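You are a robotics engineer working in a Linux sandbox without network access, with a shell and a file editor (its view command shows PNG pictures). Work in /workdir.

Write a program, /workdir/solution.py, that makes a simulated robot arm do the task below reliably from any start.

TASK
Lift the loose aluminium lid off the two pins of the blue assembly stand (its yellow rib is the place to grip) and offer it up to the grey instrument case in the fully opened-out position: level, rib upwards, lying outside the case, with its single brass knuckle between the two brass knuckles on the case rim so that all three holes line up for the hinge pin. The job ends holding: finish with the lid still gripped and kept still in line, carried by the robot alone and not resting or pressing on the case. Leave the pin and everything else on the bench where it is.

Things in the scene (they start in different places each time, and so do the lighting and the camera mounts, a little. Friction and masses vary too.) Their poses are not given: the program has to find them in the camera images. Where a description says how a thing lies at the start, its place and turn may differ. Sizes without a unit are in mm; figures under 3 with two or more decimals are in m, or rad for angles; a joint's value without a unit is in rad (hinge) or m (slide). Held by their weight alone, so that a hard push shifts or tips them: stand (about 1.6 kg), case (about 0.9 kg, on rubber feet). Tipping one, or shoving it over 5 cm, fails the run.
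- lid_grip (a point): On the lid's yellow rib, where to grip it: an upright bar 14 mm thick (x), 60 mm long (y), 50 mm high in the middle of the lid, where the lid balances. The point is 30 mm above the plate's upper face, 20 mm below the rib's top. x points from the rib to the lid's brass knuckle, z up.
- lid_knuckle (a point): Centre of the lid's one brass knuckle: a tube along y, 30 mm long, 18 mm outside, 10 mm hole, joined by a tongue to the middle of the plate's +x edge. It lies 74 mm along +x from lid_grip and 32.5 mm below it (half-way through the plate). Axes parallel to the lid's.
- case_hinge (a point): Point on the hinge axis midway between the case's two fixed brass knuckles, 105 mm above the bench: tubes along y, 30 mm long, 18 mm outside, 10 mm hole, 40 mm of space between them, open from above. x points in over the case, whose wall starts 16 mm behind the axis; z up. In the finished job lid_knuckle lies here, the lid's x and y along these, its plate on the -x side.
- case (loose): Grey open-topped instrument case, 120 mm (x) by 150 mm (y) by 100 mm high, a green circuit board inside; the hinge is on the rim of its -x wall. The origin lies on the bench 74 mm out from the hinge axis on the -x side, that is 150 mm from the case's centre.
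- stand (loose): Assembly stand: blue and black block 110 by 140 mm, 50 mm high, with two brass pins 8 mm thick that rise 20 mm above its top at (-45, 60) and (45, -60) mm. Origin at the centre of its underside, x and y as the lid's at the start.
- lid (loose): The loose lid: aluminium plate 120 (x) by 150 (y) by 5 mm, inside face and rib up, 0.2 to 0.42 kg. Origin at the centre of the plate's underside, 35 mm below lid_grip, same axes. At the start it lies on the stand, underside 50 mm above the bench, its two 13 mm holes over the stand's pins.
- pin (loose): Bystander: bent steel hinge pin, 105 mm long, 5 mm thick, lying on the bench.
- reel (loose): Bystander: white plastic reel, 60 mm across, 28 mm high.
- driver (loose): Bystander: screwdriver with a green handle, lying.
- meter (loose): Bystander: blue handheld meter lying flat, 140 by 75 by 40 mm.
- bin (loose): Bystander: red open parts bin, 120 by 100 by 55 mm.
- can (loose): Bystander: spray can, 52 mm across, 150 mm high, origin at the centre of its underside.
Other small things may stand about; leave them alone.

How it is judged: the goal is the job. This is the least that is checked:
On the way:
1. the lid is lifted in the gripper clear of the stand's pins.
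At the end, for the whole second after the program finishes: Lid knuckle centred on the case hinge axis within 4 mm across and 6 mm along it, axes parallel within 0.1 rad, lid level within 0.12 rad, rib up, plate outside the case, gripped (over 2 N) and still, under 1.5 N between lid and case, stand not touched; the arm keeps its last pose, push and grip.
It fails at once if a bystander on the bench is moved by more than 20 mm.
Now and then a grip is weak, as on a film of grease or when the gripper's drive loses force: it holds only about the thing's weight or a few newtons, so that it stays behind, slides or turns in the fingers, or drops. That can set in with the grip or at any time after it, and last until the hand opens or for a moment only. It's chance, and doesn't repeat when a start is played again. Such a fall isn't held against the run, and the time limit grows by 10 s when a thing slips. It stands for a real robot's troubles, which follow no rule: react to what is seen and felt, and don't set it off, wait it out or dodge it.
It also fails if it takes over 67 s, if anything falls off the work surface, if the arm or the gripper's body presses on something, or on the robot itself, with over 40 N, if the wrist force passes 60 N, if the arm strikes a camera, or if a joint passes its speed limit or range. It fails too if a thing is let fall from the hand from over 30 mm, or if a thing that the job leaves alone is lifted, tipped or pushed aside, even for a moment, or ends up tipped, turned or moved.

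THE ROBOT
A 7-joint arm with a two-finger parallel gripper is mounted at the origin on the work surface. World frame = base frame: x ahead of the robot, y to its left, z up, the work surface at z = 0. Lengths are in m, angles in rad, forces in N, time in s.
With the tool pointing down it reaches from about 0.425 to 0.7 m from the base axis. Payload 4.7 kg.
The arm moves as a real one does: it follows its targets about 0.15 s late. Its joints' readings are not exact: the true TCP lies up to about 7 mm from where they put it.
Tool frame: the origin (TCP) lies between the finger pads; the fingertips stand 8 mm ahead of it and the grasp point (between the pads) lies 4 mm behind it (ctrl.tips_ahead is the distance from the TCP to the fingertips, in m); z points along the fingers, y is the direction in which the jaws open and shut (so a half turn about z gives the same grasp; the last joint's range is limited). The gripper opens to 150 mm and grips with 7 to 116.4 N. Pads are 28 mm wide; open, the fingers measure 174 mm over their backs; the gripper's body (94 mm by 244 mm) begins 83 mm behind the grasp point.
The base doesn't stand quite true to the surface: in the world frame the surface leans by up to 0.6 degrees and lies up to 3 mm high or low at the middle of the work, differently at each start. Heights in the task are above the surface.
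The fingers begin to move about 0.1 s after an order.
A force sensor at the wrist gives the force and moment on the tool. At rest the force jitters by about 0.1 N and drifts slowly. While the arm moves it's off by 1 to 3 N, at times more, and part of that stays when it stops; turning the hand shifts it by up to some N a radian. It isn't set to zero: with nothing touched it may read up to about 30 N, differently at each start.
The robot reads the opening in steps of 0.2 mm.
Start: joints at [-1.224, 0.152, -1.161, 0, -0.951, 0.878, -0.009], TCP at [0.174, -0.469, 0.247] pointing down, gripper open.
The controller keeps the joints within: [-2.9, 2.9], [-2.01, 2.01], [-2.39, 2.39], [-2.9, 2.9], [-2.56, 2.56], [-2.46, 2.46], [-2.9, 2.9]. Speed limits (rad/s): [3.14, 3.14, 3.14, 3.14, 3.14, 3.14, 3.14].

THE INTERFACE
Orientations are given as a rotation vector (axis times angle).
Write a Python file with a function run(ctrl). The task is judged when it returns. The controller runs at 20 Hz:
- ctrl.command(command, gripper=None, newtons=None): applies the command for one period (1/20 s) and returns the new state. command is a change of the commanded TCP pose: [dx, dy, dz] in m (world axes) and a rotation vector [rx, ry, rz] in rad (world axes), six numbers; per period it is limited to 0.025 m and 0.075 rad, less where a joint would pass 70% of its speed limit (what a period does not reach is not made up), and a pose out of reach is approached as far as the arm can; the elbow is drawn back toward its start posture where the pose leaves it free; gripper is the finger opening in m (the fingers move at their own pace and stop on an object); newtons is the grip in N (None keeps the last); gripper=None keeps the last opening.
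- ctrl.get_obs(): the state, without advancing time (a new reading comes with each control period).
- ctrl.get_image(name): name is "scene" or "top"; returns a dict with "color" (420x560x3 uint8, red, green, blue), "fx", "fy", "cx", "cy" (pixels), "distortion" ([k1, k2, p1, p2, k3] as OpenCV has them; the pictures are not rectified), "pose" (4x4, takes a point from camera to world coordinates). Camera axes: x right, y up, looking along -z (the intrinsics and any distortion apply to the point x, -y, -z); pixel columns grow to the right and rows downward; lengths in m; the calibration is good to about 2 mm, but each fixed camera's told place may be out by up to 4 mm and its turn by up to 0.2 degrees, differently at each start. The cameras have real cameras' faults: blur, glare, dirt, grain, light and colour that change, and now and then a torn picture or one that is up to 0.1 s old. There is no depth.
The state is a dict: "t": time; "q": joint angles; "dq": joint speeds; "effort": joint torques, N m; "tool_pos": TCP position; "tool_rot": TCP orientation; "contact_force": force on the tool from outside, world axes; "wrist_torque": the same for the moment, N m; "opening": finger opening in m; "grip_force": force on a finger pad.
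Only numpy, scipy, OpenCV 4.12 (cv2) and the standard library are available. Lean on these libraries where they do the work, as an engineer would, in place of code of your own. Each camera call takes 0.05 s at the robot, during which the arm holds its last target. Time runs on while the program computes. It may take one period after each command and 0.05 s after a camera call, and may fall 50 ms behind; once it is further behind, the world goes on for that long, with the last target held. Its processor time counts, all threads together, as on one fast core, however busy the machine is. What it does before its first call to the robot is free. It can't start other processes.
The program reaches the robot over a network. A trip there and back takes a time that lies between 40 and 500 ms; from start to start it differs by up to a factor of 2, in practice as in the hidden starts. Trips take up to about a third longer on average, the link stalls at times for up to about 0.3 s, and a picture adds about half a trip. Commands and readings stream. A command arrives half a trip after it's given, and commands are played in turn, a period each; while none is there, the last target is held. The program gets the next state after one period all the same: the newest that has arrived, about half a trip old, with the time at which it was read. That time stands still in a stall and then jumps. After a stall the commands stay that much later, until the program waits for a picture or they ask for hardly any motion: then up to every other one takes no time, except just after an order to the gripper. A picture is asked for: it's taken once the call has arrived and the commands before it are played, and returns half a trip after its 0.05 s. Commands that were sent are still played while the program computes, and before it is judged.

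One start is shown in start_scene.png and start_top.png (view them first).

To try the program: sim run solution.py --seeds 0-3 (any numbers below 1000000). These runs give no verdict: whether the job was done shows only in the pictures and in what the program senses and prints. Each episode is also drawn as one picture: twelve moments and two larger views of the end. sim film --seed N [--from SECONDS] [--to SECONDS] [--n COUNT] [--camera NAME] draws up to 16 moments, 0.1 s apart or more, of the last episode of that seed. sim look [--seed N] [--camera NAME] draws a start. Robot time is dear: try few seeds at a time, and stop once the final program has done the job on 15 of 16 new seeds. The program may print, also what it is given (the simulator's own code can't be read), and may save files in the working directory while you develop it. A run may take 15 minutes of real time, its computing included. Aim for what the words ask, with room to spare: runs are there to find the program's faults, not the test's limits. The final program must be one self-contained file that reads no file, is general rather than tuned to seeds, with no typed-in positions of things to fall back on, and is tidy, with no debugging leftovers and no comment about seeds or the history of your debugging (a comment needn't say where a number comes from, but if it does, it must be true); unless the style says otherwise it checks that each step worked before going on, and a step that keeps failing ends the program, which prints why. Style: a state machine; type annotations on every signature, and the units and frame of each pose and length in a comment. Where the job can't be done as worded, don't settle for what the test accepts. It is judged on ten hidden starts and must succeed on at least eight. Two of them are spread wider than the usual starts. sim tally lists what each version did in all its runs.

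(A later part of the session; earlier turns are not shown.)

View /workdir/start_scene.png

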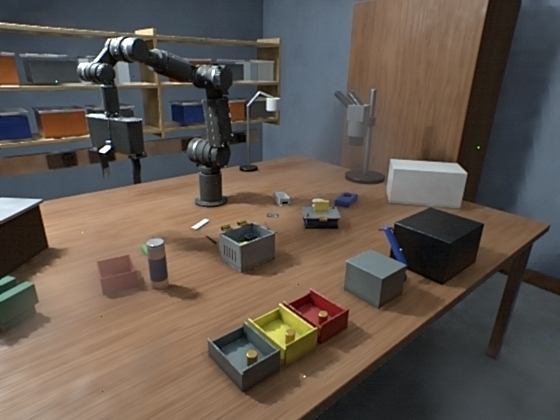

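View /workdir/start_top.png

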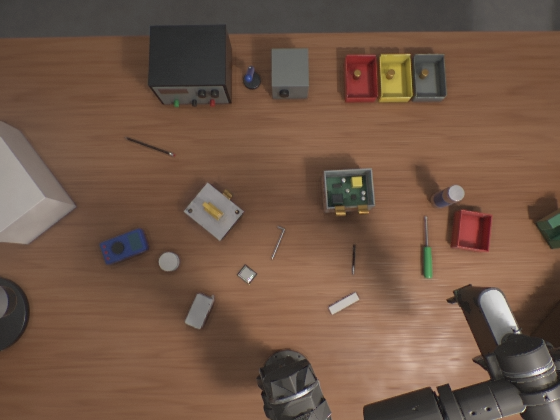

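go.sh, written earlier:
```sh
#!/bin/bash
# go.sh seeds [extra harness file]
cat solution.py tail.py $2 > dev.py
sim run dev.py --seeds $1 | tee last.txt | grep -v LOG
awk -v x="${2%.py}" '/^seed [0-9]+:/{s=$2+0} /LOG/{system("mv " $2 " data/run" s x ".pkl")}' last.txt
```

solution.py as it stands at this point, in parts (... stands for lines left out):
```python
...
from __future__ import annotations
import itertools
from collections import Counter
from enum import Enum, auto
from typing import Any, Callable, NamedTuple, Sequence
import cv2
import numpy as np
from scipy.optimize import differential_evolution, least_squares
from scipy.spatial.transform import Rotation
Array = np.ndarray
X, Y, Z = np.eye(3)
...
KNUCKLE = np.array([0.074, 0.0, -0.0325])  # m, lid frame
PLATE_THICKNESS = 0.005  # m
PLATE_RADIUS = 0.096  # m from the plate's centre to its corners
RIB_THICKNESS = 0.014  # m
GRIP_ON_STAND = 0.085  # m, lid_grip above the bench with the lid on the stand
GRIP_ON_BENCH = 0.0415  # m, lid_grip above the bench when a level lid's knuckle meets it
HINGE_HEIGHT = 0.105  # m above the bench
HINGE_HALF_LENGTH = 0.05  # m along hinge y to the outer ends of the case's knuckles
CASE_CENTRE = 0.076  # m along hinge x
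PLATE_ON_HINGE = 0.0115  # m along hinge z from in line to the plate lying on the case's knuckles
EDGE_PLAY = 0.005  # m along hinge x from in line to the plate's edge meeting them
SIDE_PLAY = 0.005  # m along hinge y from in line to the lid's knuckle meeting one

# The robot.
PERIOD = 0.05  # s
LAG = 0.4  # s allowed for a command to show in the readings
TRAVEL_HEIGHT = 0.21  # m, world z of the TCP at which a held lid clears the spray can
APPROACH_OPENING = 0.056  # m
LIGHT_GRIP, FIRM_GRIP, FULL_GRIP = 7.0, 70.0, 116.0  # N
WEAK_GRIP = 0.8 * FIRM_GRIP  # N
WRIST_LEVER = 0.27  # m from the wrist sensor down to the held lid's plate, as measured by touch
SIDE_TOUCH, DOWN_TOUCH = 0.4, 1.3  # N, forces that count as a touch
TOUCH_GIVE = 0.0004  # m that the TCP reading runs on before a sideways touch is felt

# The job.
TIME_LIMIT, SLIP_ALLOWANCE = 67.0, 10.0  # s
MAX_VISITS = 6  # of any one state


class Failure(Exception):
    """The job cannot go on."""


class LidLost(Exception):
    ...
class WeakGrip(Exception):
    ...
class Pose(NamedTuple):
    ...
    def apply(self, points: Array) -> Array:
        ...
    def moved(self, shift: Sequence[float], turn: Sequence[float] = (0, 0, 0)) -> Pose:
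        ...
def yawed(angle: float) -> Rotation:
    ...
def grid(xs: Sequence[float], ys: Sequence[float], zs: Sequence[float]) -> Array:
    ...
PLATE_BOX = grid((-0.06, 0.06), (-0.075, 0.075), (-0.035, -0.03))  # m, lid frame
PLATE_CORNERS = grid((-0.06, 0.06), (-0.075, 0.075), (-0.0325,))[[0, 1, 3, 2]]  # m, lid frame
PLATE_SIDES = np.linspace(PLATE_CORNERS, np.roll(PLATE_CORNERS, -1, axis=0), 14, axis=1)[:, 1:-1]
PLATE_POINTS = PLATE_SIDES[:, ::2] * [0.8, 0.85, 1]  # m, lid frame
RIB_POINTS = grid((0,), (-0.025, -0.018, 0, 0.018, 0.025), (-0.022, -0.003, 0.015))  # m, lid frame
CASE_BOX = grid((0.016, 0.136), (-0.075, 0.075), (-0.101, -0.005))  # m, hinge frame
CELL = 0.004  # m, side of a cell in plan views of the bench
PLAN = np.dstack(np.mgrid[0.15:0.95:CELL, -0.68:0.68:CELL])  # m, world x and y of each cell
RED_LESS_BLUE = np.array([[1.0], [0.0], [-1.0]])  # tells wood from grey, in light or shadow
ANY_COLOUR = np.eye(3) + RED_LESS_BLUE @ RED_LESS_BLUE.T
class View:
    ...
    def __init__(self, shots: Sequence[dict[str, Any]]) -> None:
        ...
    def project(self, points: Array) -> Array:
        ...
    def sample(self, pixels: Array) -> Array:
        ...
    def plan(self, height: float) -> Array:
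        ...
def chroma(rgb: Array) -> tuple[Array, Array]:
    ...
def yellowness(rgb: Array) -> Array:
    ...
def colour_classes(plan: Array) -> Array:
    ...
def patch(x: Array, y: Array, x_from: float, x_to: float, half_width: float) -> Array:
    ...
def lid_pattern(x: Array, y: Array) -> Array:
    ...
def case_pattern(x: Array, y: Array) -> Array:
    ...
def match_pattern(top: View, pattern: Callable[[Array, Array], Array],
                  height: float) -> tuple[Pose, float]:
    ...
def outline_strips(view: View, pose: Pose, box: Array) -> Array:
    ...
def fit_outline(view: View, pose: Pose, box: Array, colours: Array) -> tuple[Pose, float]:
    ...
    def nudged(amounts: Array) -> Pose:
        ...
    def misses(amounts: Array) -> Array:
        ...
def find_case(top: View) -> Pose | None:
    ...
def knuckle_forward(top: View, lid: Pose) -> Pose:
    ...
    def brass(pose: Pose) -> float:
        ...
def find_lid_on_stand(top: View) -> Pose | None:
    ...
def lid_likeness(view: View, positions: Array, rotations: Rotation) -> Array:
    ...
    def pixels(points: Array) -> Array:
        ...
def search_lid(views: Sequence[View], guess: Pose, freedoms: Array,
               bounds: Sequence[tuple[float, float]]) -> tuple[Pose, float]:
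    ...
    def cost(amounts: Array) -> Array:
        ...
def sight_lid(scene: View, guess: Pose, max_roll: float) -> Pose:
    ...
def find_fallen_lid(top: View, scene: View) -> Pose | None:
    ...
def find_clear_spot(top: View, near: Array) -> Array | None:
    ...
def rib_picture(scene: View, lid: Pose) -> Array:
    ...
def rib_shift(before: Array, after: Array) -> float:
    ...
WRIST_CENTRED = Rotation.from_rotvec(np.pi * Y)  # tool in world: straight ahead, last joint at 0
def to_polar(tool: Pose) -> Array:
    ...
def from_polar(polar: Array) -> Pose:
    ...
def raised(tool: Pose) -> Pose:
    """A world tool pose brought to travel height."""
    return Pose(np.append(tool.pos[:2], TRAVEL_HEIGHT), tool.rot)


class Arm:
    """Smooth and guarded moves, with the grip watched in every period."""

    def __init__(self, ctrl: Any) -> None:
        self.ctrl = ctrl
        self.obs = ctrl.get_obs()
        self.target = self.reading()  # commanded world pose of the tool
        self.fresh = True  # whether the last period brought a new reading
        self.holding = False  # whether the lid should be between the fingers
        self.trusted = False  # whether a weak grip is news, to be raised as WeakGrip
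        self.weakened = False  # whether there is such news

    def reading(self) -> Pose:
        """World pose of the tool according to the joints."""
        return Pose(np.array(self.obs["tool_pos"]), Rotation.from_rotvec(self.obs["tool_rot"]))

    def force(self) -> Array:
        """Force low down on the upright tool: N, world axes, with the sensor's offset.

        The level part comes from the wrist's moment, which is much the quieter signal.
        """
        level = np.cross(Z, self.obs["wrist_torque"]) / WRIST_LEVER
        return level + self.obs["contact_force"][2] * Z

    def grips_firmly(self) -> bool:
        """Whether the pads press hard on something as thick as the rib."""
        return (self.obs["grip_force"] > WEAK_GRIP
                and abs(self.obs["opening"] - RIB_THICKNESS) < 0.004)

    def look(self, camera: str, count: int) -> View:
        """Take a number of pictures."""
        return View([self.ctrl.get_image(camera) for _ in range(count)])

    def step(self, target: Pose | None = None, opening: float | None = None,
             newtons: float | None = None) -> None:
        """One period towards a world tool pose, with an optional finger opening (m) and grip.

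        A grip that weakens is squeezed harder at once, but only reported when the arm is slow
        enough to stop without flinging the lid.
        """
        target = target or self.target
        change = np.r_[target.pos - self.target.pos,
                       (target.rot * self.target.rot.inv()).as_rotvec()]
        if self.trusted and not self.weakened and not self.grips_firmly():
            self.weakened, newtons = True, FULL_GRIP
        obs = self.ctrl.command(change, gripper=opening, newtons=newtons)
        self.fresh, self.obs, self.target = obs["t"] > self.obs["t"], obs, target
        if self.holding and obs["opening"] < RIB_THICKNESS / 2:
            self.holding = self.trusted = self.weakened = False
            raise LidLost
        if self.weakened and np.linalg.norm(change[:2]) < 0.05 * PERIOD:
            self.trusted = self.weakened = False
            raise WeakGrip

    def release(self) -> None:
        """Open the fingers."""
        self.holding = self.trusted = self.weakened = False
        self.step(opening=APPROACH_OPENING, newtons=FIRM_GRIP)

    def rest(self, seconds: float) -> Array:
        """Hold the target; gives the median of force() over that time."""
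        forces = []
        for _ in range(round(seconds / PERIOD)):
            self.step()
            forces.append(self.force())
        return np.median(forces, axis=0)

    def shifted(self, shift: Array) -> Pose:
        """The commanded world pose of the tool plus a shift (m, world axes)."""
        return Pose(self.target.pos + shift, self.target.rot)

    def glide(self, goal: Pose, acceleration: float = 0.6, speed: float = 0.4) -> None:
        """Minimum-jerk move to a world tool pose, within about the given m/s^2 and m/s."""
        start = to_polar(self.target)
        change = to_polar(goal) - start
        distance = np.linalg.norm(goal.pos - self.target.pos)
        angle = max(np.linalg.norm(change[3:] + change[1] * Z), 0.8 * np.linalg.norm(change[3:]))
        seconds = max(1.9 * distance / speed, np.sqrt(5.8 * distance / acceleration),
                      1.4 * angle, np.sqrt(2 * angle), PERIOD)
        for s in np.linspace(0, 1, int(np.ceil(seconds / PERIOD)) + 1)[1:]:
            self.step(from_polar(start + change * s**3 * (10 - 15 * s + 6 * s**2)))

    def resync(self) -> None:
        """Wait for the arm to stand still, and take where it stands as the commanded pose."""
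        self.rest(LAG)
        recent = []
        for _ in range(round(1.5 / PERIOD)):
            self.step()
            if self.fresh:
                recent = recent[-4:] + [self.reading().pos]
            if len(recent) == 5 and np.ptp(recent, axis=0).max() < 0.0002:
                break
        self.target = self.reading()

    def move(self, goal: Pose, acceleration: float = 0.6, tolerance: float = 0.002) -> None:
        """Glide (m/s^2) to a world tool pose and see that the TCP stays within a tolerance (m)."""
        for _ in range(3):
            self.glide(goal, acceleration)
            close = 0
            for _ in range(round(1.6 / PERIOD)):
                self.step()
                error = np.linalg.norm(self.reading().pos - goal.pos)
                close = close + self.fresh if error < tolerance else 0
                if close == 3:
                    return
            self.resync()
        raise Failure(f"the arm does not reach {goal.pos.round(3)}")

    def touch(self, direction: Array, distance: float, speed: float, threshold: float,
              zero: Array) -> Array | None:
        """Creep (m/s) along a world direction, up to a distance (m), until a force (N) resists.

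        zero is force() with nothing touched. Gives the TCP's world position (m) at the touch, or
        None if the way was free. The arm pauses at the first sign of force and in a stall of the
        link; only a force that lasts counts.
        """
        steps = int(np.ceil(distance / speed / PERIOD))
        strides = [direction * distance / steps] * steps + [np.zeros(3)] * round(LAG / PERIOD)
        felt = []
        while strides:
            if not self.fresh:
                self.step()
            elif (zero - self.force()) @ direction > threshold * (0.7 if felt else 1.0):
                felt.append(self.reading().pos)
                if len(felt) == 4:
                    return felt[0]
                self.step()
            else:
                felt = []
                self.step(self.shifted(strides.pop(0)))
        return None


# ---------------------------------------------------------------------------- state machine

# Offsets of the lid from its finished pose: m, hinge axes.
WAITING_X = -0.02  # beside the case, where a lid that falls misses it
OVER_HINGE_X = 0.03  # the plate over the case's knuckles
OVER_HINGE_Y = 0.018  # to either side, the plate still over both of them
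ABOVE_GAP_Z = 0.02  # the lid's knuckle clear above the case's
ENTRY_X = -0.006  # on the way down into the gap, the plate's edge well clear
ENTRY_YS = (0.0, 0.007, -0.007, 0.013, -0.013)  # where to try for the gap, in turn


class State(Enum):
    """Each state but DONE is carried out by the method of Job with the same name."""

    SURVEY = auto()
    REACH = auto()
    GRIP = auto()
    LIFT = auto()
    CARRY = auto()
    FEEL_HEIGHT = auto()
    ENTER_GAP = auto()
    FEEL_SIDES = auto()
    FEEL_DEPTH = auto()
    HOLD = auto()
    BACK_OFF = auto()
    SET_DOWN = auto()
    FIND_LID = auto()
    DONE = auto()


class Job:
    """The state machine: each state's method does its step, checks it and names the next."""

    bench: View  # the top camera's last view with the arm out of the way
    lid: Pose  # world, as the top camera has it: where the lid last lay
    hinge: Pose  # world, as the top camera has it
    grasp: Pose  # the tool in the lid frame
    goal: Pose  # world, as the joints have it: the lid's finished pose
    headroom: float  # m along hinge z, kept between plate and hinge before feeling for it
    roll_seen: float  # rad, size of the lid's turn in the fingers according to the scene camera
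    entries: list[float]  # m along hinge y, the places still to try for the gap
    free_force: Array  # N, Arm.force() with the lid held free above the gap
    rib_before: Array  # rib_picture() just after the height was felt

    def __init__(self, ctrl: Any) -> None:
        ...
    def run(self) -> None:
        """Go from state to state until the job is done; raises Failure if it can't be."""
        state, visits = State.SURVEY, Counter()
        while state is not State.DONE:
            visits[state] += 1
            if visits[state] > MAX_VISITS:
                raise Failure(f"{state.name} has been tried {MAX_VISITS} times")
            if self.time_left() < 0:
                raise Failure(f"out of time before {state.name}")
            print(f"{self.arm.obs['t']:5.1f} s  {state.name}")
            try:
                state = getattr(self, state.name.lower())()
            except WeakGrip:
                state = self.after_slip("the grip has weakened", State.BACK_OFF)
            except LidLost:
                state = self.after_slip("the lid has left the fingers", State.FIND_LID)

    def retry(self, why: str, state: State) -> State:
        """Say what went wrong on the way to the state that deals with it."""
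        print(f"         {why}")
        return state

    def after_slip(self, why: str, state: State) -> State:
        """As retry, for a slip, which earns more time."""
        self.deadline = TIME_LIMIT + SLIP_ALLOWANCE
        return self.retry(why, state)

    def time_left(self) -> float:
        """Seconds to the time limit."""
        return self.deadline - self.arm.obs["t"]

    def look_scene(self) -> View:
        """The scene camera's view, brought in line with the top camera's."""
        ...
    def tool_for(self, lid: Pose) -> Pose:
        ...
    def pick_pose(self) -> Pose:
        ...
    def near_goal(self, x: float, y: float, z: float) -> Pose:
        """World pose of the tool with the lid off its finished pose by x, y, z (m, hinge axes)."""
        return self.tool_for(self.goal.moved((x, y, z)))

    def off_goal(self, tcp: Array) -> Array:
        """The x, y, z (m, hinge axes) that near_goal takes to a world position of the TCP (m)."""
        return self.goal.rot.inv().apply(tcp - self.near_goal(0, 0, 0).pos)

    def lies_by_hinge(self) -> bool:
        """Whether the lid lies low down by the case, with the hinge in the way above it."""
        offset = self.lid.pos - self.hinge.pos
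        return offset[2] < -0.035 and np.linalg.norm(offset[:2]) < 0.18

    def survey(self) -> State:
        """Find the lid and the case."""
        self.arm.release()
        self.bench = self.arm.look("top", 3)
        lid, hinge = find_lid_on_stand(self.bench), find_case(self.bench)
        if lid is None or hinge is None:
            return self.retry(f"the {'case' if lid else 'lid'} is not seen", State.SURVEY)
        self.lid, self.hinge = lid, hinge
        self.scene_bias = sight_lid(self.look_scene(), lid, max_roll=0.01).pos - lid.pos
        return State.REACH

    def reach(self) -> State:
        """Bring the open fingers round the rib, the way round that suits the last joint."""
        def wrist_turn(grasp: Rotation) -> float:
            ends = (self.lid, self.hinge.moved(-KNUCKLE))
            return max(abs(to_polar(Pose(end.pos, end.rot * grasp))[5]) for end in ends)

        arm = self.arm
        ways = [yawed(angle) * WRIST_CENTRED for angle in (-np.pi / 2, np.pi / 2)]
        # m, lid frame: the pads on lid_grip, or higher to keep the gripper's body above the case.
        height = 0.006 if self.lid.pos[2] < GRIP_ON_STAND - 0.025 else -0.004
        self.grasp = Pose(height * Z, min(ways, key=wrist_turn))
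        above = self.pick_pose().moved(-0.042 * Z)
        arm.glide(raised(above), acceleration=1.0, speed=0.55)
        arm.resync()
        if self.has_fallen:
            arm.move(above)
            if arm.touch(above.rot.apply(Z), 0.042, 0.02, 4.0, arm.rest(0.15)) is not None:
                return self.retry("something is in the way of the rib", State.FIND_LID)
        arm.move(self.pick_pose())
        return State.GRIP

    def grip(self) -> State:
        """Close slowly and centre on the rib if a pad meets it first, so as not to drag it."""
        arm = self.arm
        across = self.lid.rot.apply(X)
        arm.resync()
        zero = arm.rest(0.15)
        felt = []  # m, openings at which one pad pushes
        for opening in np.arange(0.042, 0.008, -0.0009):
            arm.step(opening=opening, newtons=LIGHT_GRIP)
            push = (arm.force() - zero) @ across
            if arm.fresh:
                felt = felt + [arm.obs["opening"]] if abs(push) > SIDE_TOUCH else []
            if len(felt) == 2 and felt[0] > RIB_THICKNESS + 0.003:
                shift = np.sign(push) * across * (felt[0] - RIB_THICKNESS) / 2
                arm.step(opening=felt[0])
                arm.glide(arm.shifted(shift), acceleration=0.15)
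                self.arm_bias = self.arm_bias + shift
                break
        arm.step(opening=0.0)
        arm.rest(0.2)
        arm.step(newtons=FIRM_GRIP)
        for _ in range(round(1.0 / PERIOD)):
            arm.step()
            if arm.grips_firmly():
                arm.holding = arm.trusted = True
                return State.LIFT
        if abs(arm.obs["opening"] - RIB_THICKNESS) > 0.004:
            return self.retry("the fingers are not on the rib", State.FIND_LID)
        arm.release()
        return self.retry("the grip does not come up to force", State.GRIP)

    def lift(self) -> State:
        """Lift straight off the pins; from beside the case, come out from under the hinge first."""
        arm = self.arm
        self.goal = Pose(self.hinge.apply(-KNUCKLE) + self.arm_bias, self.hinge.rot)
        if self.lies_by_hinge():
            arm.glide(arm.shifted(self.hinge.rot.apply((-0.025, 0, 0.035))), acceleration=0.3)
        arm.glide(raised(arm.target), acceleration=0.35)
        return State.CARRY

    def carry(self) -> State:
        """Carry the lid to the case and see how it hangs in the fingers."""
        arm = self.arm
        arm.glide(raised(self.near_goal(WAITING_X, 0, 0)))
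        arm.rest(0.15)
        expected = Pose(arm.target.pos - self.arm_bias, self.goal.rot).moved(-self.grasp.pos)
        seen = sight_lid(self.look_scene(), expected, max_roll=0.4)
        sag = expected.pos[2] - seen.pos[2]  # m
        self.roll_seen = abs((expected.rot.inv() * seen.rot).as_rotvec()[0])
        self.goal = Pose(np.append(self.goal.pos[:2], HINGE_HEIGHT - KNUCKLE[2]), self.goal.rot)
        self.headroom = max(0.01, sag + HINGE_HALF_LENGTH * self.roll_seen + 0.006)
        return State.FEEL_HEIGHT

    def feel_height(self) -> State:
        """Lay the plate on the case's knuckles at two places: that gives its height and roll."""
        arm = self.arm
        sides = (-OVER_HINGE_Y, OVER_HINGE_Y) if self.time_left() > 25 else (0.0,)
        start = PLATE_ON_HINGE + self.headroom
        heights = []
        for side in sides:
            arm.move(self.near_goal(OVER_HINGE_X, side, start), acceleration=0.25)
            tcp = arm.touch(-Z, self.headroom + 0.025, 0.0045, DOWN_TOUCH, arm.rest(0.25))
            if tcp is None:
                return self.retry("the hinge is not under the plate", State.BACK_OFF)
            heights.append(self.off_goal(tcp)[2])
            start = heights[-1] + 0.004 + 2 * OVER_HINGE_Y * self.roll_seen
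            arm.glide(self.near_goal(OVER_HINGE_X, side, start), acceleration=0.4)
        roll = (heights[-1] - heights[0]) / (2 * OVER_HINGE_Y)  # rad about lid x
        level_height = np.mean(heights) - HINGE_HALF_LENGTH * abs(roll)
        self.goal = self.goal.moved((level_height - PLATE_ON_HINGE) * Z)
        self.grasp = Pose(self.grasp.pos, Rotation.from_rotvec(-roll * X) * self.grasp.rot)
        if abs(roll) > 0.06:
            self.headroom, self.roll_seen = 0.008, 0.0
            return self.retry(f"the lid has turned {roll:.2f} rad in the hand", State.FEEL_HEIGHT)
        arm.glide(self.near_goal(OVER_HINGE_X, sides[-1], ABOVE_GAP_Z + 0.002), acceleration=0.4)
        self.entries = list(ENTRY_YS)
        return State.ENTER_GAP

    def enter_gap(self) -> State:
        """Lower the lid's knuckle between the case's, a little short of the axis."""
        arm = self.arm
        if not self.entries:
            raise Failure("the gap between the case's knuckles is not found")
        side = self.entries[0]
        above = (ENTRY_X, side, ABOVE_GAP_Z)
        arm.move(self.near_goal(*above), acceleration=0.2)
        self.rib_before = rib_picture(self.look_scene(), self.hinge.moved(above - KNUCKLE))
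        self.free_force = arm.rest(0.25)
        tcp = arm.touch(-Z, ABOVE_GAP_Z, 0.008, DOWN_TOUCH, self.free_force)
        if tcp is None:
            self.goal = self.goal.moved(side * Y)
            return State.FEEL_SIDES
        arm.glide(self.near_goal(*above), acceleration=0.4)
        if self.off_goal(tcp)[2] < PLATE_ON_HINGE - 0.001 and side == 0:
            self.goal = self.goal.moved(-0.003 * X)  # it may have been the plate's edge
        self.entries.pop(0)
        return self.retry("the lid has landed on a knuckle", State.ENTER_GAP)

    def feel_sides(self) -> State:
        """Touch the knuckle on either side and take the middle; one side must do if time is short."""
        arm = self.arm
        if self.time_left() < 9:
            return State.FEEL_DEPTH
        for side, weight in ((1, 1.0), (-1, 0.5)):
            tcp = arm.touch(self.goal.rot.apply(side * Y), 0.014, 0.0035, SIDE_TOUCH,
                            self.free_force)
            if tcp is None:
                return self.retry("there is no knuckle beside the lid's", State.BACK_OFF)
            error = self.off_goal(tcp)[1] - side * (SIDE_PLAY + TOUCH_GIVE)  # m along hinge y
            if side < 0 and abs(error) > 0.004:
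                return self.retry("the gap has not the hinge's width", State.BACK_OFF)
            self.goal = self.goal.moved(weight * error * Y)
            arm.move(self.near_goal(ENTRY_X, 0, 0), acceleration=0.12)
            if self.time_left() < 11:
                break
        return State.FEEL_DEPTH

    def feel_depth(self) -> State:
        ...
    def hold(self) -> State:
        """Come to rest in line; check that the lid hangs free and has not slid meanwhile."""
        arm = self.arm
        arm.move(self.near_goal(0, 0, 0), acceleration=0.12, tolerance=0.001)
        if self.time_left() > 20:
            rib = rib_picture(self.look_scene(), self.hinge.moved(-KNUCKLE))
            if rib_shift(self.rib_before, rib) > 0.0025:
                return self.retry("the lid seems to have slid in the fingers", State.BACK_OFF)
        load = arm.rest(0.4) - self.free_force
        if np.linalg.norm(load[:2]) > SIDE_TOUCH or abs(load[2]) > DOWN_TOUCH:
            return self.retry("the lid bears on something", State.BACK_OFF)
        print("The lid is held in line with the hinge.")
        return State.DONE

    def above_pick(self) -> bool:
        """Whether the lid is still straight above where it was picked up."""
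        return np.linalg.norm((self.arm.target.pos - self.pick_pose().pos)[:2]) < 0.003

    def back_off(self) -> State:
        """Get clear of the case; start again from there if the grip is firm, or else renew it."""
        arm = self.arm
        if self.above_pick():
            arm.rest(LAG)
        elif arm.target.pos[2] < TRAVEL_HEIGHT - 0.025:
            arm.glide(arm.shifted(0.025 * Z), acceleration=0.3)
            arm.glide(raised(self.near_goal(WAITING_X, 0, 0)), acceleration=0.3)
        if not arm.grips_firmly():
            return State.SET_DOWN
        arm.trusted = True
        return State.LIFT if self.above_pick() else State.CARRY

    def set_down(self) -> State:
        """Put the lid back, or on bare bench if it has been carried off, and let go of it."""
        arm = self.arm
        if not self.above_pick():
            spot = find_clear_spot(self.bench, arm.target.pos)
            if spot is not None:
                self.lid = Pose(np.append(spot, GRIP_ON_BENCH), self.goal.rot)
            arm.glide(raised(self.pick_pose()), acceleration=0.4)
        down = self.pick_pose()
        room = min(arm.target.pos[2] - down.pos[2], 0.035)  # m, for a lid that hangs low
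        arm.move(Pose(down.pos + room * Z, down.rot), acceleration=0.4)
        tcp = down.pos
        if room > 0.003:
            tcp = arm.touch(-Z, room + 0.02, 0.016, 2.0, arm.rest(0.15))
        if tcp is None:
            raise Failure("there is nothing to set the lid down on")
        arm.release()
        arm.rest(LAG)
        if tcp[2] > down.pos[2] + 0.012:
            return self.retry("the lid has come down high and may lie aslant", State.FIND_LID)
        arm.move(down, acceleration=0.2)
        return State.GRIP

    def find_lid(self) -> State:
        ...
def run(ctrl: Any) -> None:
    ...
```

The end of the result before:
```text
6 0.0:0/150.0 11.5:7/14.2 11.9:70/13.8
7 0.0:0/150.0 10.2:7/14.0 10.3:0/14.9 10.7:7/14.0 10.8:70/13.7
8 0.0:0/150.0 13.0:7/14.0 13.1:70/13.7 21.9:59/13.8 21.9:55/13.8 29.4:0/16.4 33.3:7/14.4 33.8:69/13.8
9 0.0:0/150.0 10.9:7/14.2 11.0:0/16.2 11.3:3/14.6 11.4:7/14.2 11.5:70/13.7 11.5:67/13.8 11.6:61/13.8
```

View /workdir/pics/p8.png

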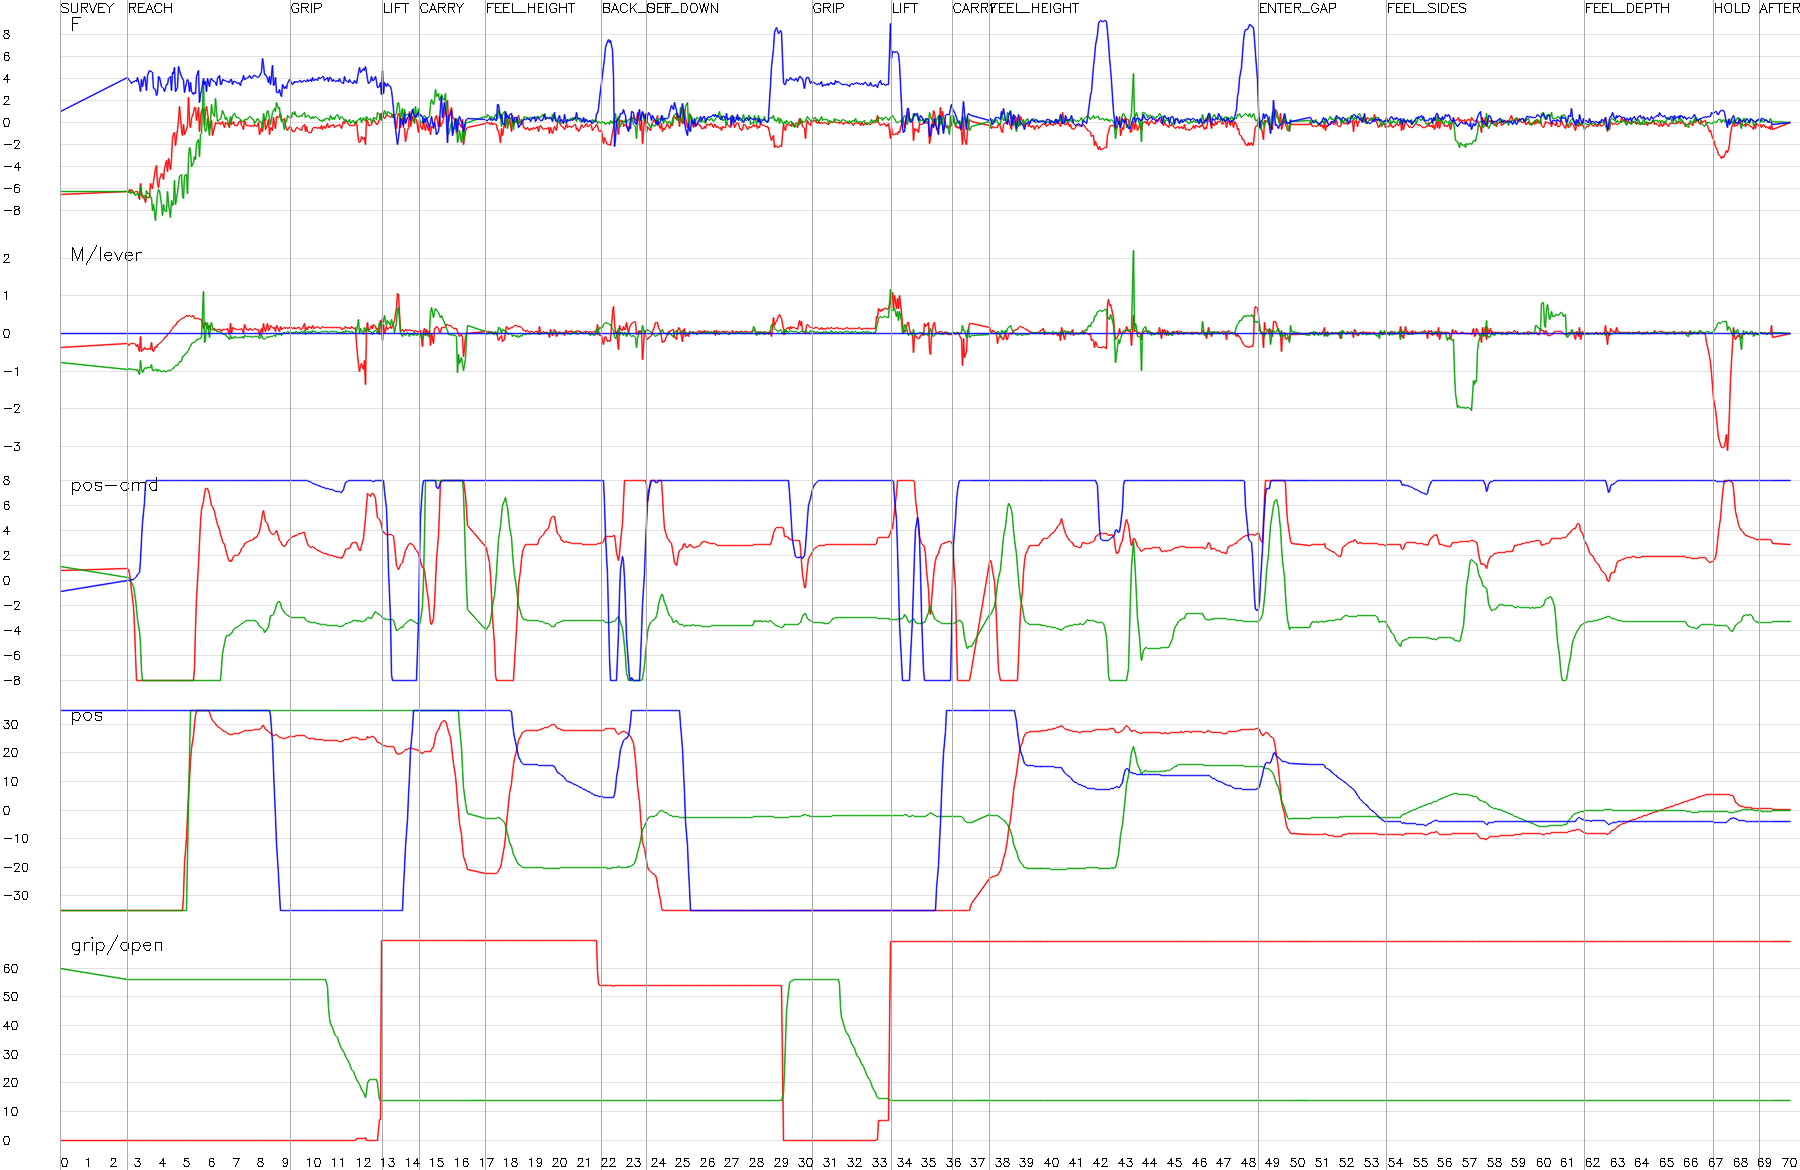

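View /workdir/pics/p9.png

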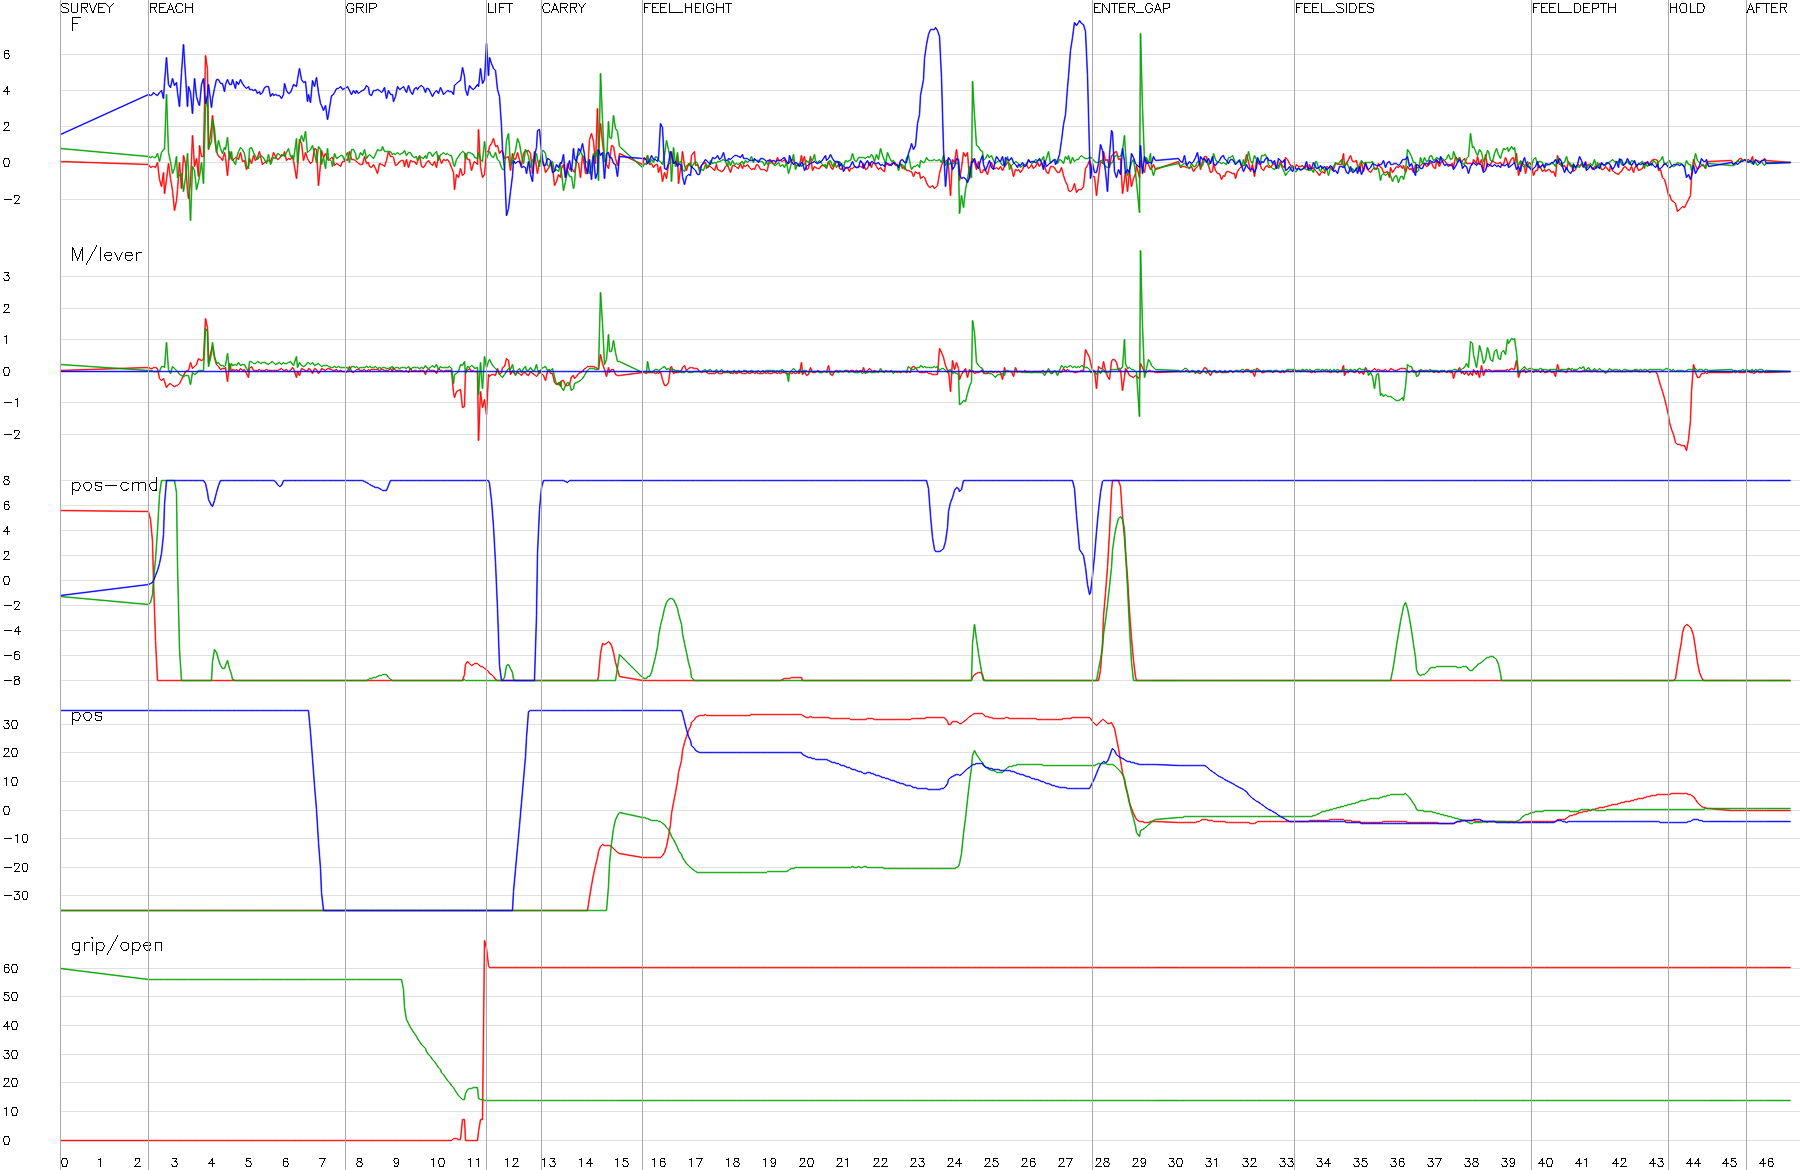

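```bash
cd /workdir; python3 - <<'E'
import pickle,numpy as np
for s in range(2,10):
    log=pickle.load(open(f'data/run{s}.pkl','rb'))[0];print(s,(log[-1]['tool_pos']-log[-1]['cmd']).round(4))
s=open('solution.py').read()
def R(a,b):
    global s
    assert s.count(a)==1,(s.count(a),a); s=s.replace(a,b)
def S(a,b,new):
    global s
    i=s.index(a);j=s.index(b,i);s=s[:i]+new+s[j:]
R('''LIGHT_GRIP, FIRM_GRIP, FULL_GRIP = 7.0, 70.0, 116.0  # N
WEAK_GRIP = 0.8 * FIRM_GRIP  # N''','''LIGHT_GRIP, FIRM_GRIP = 7.0, 105.0  # N
WEAK_GRIP = 0.9 * FIRM_GRIP  # N''')
R('''TRAVEL_HEIGHT = 0.21''','''START_TCP = np.array([0.174, -0.469, 0.247])  # m, as commanded; the idle arm sags from it
TRAVEL_HEIGHT = 0.21''')
R('''        self.target = self.reading()  # commanded world pose of the tool
''','''        heading = (self.reading().rot * WRIST_CENTRED.inv()).as_rotvec()[2]  # rad
        self.target = Pose(START_TCP, yawed(heading) * WRIST_CENTRED)  # commanded tool pose
''')
R('''        A grip that weakens is squeezed harder at once, but only reported when the arm is slow
        enough to stop without flinging the lid.''','''        A grip that weakens is reported once the arm is slow enough to stop without flinging the lid.''')
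R('''        if self.trusted and not self.weakened and not self.grips_firmly():
            self.weakened, newtons = True, FULL_GRIP
''','')
R('''        if self.weakened and np.linalg''','''        self.weakened |= self.trusted and not self.grips_firmly()
        if self.weakened and np.linalg''')
S('    def resync','    def touch','''    def move(self, goal: Pose, acceleration: float = 0.6, tolerance: float = 0.003) -> None:
        """Glide (m/s^2) to a world tool pose and see that the TCP stays within a tolerance (m)."""
        for _ in range(3):
            self.glide(goal, acceleration)
            close = 0
            for _ in range(round(2.0 / PERIOD)):
                self.step()
                error = np.linalg.norm(self.reading().pos - goal.pos)
                close = close + self.fresh if error < tolerance else 0
                if close == 3:
                    return
            self.target = self.reading()  # the controller has cut the move short
        raise Failure(f"the arm does not reach {goal.pos.round(3)}")

''')
R('''    entries: list''','''    centred: bool  # whether the open fingers are known to be centred on the rib
    maybe_askew: bool  # whether the lid may sit low or turned in the fingers
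    entries: list''')
R('''    rib_before: Array  # rib_picture() just after the height was felt
''','''    rib_before: Array  # picture_rib() just after the height was felt
    rib_bias: Array  # m, world: the held lid by the joints less by the cameras, at that time
''')
S('            except WeakGrip:','    def retry','''            except WeakGrip:
                self.maybe_askew = True
                state = self.retry("the grip has weakened",
                                   State.BACK_OFF if self.time_left() > TIME_TO_REFEEL else state)
            except LidLost:
                self.deadline = TIME_LIMIT + SLIP_ALLOWANCE
                state = self.retry("the lid has left the fingers", State.FIND_LID)

''')
S('    def after_slip','    def time_left','''    def refeel(self, why: str) -> State:
        """As retry, by feeling for the hinge afresh; gives up where it is if time is too short."""
        if self.time_left() < TIME_TO_REFEEL:
            raise Failure(f"{why}, and there is no time to try again")
        self.maybe_askew = True
        return self.retry(why, State.BACK_OFF)

''')
import re
s=re.sub(r'self\.retry\(("[^"]*"), State\.BACK_OFF\)',r'self.refeel(\1)',s)
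R('''MAX_VISITS = 6''','''TIME_TO_REFEEL = 21.0  # s needed to back off and feel for the hinge again, in haste
TIME_TO_REGRIP = 29.0  # s needed to set the lid down, grip it anew and finish, in haste
MAX_VISITS = 6''')
R('''    def lies_by_hinge''','''    def picture_rib(self) -> Array:
        """rib_picture() of the lid in the hand, which is at rest near the finished pose."""
        scene = self.look_scene()
        self.arm.step()
        lid = self.goal.moved(self.off_goal(self.arm.reading().pos))
        return rib_picture(scene, Pose(lid.pos - self.rib_bias, lid.rot))

    def above_pick(self) -> bool:
        """Whether the lid is still straight above where it was picked up."""
        return np.linalg.norm((self.arm.target.pos - self.pick_pose().pos)[:2]) < 0.003

    def lies_by_hinge''')
i=s.rindex('    def above_pick');j=s.index('    def back_off');s=s[:i]+s[j:]
R('''        above = self.pick_pose().moved(-0.042 * Z)
        arm.glide(raised(above), acceleration=1.0, speed=0.55)
        arm.resync()
''','''        self.goal = Pose(self.hinge.apply(-KNUCKLE) + self.arm_bias, self.hinge.rot)
        self.centred, self.maybe_askew = False, self.has_fallen
        above = self.pick_pose().moved(-0.042 * Z)
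        arm.glide(raised(above), acceleration=1.0, speed=0.55)
        arm.move(raised(above), tolerance=0.01)
''')
R('''        arm.move(self.pick_pose())
        return State.GRIP''','''        arm.move(self.pick_pose())
        return State.CENTRE''')
R("    GRIP = auto()","    CENTRE = auto()\n    GRIP = auto()")
R("    centred: bool  # whether the open fingers are known to be centred on the rib\n","")
R("self.centred, self.maybe_askew = False, self.has_fallen","self.maybe_askew = self.has_fallen")
S('    def grip(self)','    def lift','''    def centre(self) -> State:
        """Close slowly and centre on the rib if a pad meets it first, so as not to drag it."""
        arm = self.arm
        across = self.lid.rot.apply(X)
        zero = arm.rest(0.2)
        felt = []  # m, openings at which one pad pushes
        for opening in np.arange(0.042, 0.008, -0.0009):
            arm.step(opening=opening, newtons=LIGHT_GRIP)
            push = (arm.force() - zero) @ across
            if arm.fresh:
                felt = felt + [arm.obs["opening"]] if abs(push) > SIDE_TOUCH else []
            if len(felt) == 3 and felt[0] > RIB_THICKNESS + 0.003:
                shift = np.sign(push) * across * (felt[0] - RIB_THICKNESS) / 2
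                arm.step(opening=felt[0])
                arm.glide(arm.shifted(shift), acceleration=0.15)
                self.arm_bias = self.arm_bias + shift
                self.goal = Pose(self.goal.pos + shift, self.goal.rot)
                break
        return State.GRIP

    def grip(self) -> State:
        """Close lightly, then firmly."""
        arm = self.arm
        arm.step(opening=0.0, newtons=LIGHT_GRIP)
        arm.wait_for(lambda: arm.obs["grip_force"] > LIGHT_GRIP / 2, 1.2)
        arm.step(newtons=FIRM_GRIP)
        arm.wait_for(arm.grips_firmly, 0.9)
        arm.rest(0.15)
        if arm.grips_firmly():
            arm.holding = arm.trusted = True
            return State.LIFT
        if abs(arm.obs["opening"] - RIB_THICKNESS) > 0.004:
            return self.retry("the fingers are not on the rib", State.FIND_LID)
        arm.release()
        return self.retry("the grip does not come up to force", State.GRIP)

''')
S('    def release','    def rest','''    def wait_for(self, condition: Callable[[], bool], seconds: float) -> None:
        """Hold the target until a condition is met, or at most for the given time."""
        for _ in range(round(seconds / PERIOD)):
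            if condition():
                return
            self.step()

    def release(self) -> None:
        """Open the fingers."""
        self.holding = self.trusted = self.weakened = False
        self.step(opening=APPROACH_OPENING)
        self.wait_for(lambda: self.obs["opening"] > 0.7 * APPROACH_OPENING, 1.0)

''')
R('''        self.goal = Pose(self.hinge.apply(-KNUCKLE) + self.arm_bias, self.hinge.rot)
        if self.lies''','''        if self.lies''')
R('''        self.headroom = max(0.01, sag + HINGE_HALF_LENGTH * self.roll_seen + 0.006)
''','''        hang = sag + HINGE_HALF_LENGTH * self.roll_seen  # m, of the plate's lower side
        self.headroom = max(0.003, hang) + (0.012 if self.maybe_askew else 0.006)
''')
R('''        """Lay the plate on the case's knuckles at two places: that gives its height and roll."""
        arm = self.arm
        sides = (-OVER_HINGE_Y, OVER_HINGE_Y) if self.time_left() > 25 else (0.0,)
''','''        """Touch the case's knuckles with the plate; in two places if its roll is in doubt."""
        arm = self.arm
        doubt = self.maybe_askew or self.roll_seen > 0.06
        sides = (-OVER_HINGE_Y, OVER_HINGE_Y) if doubt and self.time_left() > 22 else (0.0,)
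''')
R("self.headroom + 0.025, 0.0045,","self.headroom + 0.025, 0.004,")
R('''        arm.move(self.near_goal(*above), acceleration=0.2)
        self.rib_before = rib_picture(self.look_scene(), self.hinge.moved(above - KNUCKLE))
''','''        arm.move(self.near_goal(*above), acceleration=0.2, tolerance=0.002)
        self.rib_bias = self.goal.pos - self.hinge.apply(-KNUCKLE)
        self.rib_before = self.picture_rib()
''')
R('''        """Touch the knuckle on either side and take the middle; one side must do if time is short."""
        arm = self.arm
        if self.time_left() < 9:
            return State.FEEL_DEPTH
        for side, weight in ((1, 1.0), (-1, 0.5)):
''','''        """Touch the knuckle on either side, as far as time allows, and take the middle."""
        arm = self.arm
        for side, weight in ((1, 1.0), (-1, 0.5)):
            if self.time_left() < 12:
                break
''')
R('''acceleration=0.12)
            if self.time_left() < 11:
                break
''','''acceleration=0.12, tolerance=0.002)
''')
S('        if self.time_left() > 20:\n            rib','        print("The lid is held','''        if rib_shift(self.rib_before, self.picture_rib()) > 0.0025:
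            return self.refeel("the lid seems to have slid in the fingers")
        load = arm.rest(LAG) - self.free_force  # a push from below also makes a moment
        if np.linalg.norm(load[:2]) > 0.3:
            return self.refeel("the lid bears on something")
''')
R('''tolerance=0.001)''','''tolerance=0.0012)''')
S('    def back_off','    def set_down','''    def back_off(self) -> State:
        """Get clear of the case; renew a grip that is still weak if there is time, else go on."""
        arm = self.arm
        if self.above_pick():
            arm.rest(LAG)
        elif arm.target.pos[2] < TRAVEL_HEIGHT - 0.025:
            arm.glide(arm.shifted(self.hinge.rot.apply((-0.004, 0, 0.025))), acceleration=0.3)
            arm.glide(raised(self.near_goal(WAITING_X, 0, 0)), acceleration=0.3)
        arm.trusted = arm.grips_firmly()
        if not arm.trusted and self.time_left() > TIME_TO_REGRIP:
            return State.SET_DOWN
        return State.LIFT if self.above_pick() else State.CARRY

''')
R("room + 0.02, 0.016, 2.0","room + 0.02, 0.02, 2.0")
R('''        arm.release()
        arm.rest(LAG)
''','''        arm.release()
''')
R('''        arm.move(down, acceleration=0.2)
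''','''        arm.move(down, acceleration=0.2)
        self.maybe_askew = self.has_fallen
''')
# BACK_OFF has to know whether the lift is over, wherever the lid was picked up
R('''        if self.above_pick():
            arm.rest(LAG)
        elif arm''','''        if not self.lifted:
            arm.rest(LAG)
        elif arm''')
R("State.LIFT if self.above_pick() else State.CARRY","State.CARRY if self.lifted else State.LIFT")
R("if not self.above_pick():","if self.lifted:")
S('    def above_pick','    def lies_by_hinge','')
R("    maybe_askew: bool","    lifted: bool  # whether the lid has reached travel height since it was last gripped\n    maybe_askew: bool")
S('        if self.lies_by_hinge():','        return State.CARRY','''        self.lifted = False
        if self.lies_by_hinge():
            pick = self.pick_pose()
            out = pick.pos + self.hinge.rot.apply((-0.025, 0, 0.035))
            arm.glide(Pose(out, pick.rot), acceleration=0.3)
        arm.glide(raised(arm.target), acceleration=0.35)
        self.lifted = True
''')
open('solution.py','w').write(s)
t=open('tail.py').read()
t=t.replace("    finally:\n","""    finally:
        g=-9;o_=[]
        for o in p.log:
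            if abs(o['grip_force']-g)>8: g=o['grip_force'];o_.append('%.1f:%.0f'%(o['t'],g))
        _b.print('grip trace',*o_[1:30])
""")
open('tail.py','w').write(t)
E
./go.sh 10-15
```

```text
2 [ 0.1743 -0.4689  0.2465]
3 [ 0.17   -0.4709  0.2468]
4 [ 0.1693 -0.4774  0.2468]
5 [ 0.1741 -0.4689  0.2465]
6 [ 0.1741 -0.4687  0.2465]
7 [ 0.1742 -0.4686  0.2465]
8 [ 0.1741 -0.4687  0.2465]
9 [ 0.1596 -0.4752  0.2474]
seed 10: ran (43.39 s, 0.89 s of it while the program computed)
  peaks (forces smoothed over 0.04 s; joint_speed as a share of its limit): {'wrist_N': 5.26, 'joint_speed': 0.47}
  printed:
      0.0 s  SURVEY 
      0.0 s  REACH lid [0.491 0.17  0.085] [-0.34  0.    0.  ] hinge [ 0.6098 -0.2588  0.105 ] 0.24
      9.1 s  CENTRE [0. 0. 0.]
     11.2 s  GRIP [0. 0. 0.]
     11.6 s  LIFT ('bias', array([0., 0., 0.]))
     13.1 s  CARRY [0. 0. 0.]
     15.4 s  FEEL_HEIGHT headroom 9.0 rollseen 0.010
     21.8 s  ENTER_GAP [ 0.   0.  -2.7] roll -0.000
     26.8 s  FEEL_SIDES [ 0.   0.  -2.7]
     33.4 s  FEEL_DEPTH [-0.   1.5 -2.7]
     38.7 s  HOLD [ 2.6  1.5 -2.7]
             rib shift 1.0
    The lid is held in line with the hinge. [ 2.6  1.5 -2.7]
    end t 40.8 drift [0.01 0.03 0.  ] off [0.1 0.4 0. ] grip 104.9
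    grip trace 11.4:105
seed 11: stopped at 67.00 s: out of time (67.0 s, 2.78 s of it while the program computed)
  peaks (forces smoothed over 0.04 s; joint_speed as a share of its limit): {'wrist_N': 9.05, 'joint_speed': 0.51}
  printed:
      0.0 s  SURVEY 
      0.0 s  REACH lid [ 0.511 -0.301  0.085] [-0.26  0.    0.  ] hinge [ 0.4283 -0.2671  0.105 ] -0.26
      5.2 s  CENTRE [0. 0. 0.]
      7.3 s  GRIP [0. 0. 0.]
             the fingers are not on the rib [0. 0. 0.]
      9.7 s  FIND_LID [0. 0. 0.]
     12.5 s  REACH lid [0.559 0.248 0.117] [-0.57  0.    0.  ] hinge [ 0.4282 -0.2677  0.105 ] -0.25
     23.7 s  CENTRE [0. 0. 0.]
     25.8 s  GRIP [0. 0. 0.]
             the fingers are not on the rib [0. 0. 0.]
     28.2 s  FIND_LID [0. 0. 0.]
     30.8 s  REACH lid [0.555 0.252 0.104] [-0.58 -0.23  0.  ] hinge [0.4938 0.2826 0.105 ] -0.54
     41.1 s  CENTRE [0. 0. 0.]
     43.0 s  GRIP [-0. -0. -0.]
     43.7 s  LIFT ('bias', array([ 6. , -4. ,  1.7]))
     45.0 s  CARRY [-0. -0. -0.]
     46.5 s  FEEL_HEIGHT headroom 15.0 rollseen 0.009
     59.2 s  ENTER_GAP [ -0.   -0.  -23.9] roll 0.000
     64.2 s  FEEL_SIDES [ -0.   -0.  -23.9]
     64.2 s  FEEL_DEPTH [ -0.   -0.  -23.9]
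    grip trace 43.5:105
seed 12: ran (41.2 s, 0.84 s of it while the program computed)
  peaks (forces smoothed over 0.04 s; joint_speed as a share of its limit): {'wrist_N': 5.77, 'joint_speed': 0.31}
  printed:
      0.0 s  SURVEY 
      0.0 s  REACH lid [ 0.57  -0.136  0.085] [0.09 0.   0.  ] hinge [0.5858 0.2867 0.105 ] -0.27
      8.1 s  CENTRE [0. 0. 0.]
     10.2 s  GRIP [0. 0. 0.]
     10.6 s  LIFT ('bias', array([0., 0., 0.]))
     12.1 s  CARRY [0. 0. 0.]
     14.4 s  FEEL_HEIGHT headroom 9.0 rollseen 0.000
     21.3 s  ENTER_GAP [ 0.   0.  -2.9] roll 0.000
     26.4 s  FEEL_SIDES [ 0.   0.  -2.9]
     32.9 s  FEEL_DEPTH [-0.  -0.2 -2.9]
     35.9 s  HOLD [-4.1 -0.2 -2.9]
             rib shift 1.4
    The lid is held in line with the hinge. [-4.1 -0.2 -2.9]
    end t 38.4 drift [0. 0. 0.] off [-0.1  0.6 -0.5] grip 105.0
    grip trace 10.4:102
seed 13: ran (39.78 s, 0.89 s of it while the program computed)
  peaks (forces smoothed over 0.04 s; joint_speed as a share of its limit): {'wrist_N': 7.33, 'joint_speed': 0.38}
  printed:
      0.0 s  SURVEY 
      0.0 s  REACH lid [ 0.531 -0.154  0.085] [0.18 0.   0.  ] hinge [0.5811 0.2282 0.105 ] -0.35
      8.3 s  CENTRE [0. 0. 0.]
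     10.4 s  GRIP [0. 0. 0.]
     10.8 s  LIFT ('bias', array([0., 0., 0.]))
     12.3 s  CARRY [0. 0. 0.]
     14.5 s  FEEL_HEIGHT headroom 9.0 rollseen 0.043
     20.1 s  ENTER_GAP [0.  0.  0.4] roll 0.000
     25.9 s  FEEL_SIDES [0.  0.  0.4]
     32.2 s  FEEL_DEPTH [-0.  -2.9  0.4]
     34.5 s  HOLD [-6.  -2.9  0.4]
             rib shift 1.0
    The lid is held in line with the hinge. [-6.  -2.9  0.4]
    end t 37.0 drift [0. 0. 0.] off [-0.   0.5 -0.5] grip 104.9
    grip trace 10.7:105
seed 14: ran (67.51 s, 0.85 s of it while the program computed)
  peaks (forces smoothed over 0.04 s; joint_speed as a share of its limit): {'wrist_N': 6.57, 'joint_speed': 0.35}
  printed:
      0.0 s  SURVEY 
      0.0 s  REACH lid [ 0.455 -0.126  0.085] [0.55 0.   0.  ] hinge [0.577  0.2472 0.105 ] 0.15
      7.7 s  CENTRE [0. 0. 0.]
      9.8 s  GRIP [0. 0. 0.]
     10.1 s  LIFT ('bias', array([0., 0., 0.]))
     11.6 s  CARRY [0. 0. 0.]
     13.7 s  FEEL_HEIGHT headroom 9.0 rollseen 0.354
     26.8 s  ENTER_GAP [ 0.   0.  -1.4] roll 0.001
     31.8 s  FEEL_SIDES [ 0.   0.  -1.4]
     38.1 s  FEEL_DEPTH [-0.  -0.3 -1.4]
     42.5 s  HOLD [ 0.  -0.3 -1.4]
             rib shift 4.0
             the lid seems to have slid in the fingers [ 0.  -0.3 -1.4]
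     44.2 s  BACK_OFF [ 0.  -0.3 -1.4]
     45.9 s  CARRY [ 0.  -0.3 -1.4]
     46.1 s  FEEL_HEIGHT headroom 15.0 rollseen 0.348
     53.7 s  ENTER_GAP [ 0.  -0.3 -1.2] roll 0.001
     58.5 s  FEEL_SIDES [ 0.  -0.3 -1.2]
     58.5 s  FEEL_DEPTH [ 0.  -0.3 -1.2]
     62.9 s  HOLD [ 0.  -0.3 -1.2]
             rib shift 1.0
    The lid is held in line with the hinge. [ 0.  -0.3 -1.2]
    end t 64.9 drift [0. 0. 0.] off [0.  0.6 0.3] grip 105.0
    grip trace 10.0:105
seed 15: ran (64.74 s, 0.99 s of it while the program computed)
  peaks (forces smoothed over 0.04 s; joint_speed as a share of its limit): {'wrist_N': 8.03, 'joint_speed': 0.35}
  printed:
      0.0 s  SURVEY 
      0.0 s  REACH lid [0.443 0.274 0.085] [-0.4  0.   0. ] hinge [ 0.4865 -0.1843  0.105 ] -0.11
      6.9 s  CENTRE [0. 0. 0.]
      9.0 s  GRIP [0. 0. 0.]
      9.3 s  LIFT ('bias', array([0., 0., 0.]))
     10.8 s  CARRY [0. 0. 0.]
     13.1 s  FEEL_HEIGHT headroom 9.0 rollseen 0.004
     19.8 s  ENTER_GAP [ 0.   0.  -3.9] roll 0.000
     24.7 s  FEEL_SIDES [ 0.   0.  -3.9]
     32.0 s  FEEL_DEPTH [-0.   0.6 -3.9]
     36.3 s  HOLD [ 0.   0.6 -3.9]
             rib shift 4.5
             the lid seems to have slid in the fingers [ 0.   0.6 -3.9]
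     37.9 s  BACK_OFF [ 0.   0.6 -3.9]
     39.7 s  CARRY [ 0.   0.6 -3.9]
     39.9 s  FEEL_HEIGHT headroom 15.0 rollseen 0.019
     51.2 s  ENTER_GAP [ 0.   0.6 -3.9] roll -0.000
     56.1 s  FEEL_SIDES [ 0.   0.6 -3.9]
     56.1 s  FEEL_DEPTH [ 0.   0.6 -3.9]
     60.6 s  HOLD [ 0.1  0.6 -3.9]
             rib shift 5.4
    Stopped: the lid seems to have slid in the fingers, and there is no time to try again. [ 0.1  0.6 -3.9]
    end t 62.3 drift [0.02 0.01 0.01] off [-0.  -0.8 -0.4] grip 105.0
    grip trace 9.2:105
seed 10 drawn, picture: /workdir/pics/film_24_10.png
seed 11 drawn, picture: /workdir/pics/film_24_11.png
seed 12 drawn, picture: /workdir/pics/film_24_12.png
seed 13 drawn, picture: /workdir/pics/film_24_13.png
seed 14 drawn, picture: /workdir/pics/film_24_14.png
seed 15 drawn, picture: /workdir/pics/film_24_15.png
6 run
```

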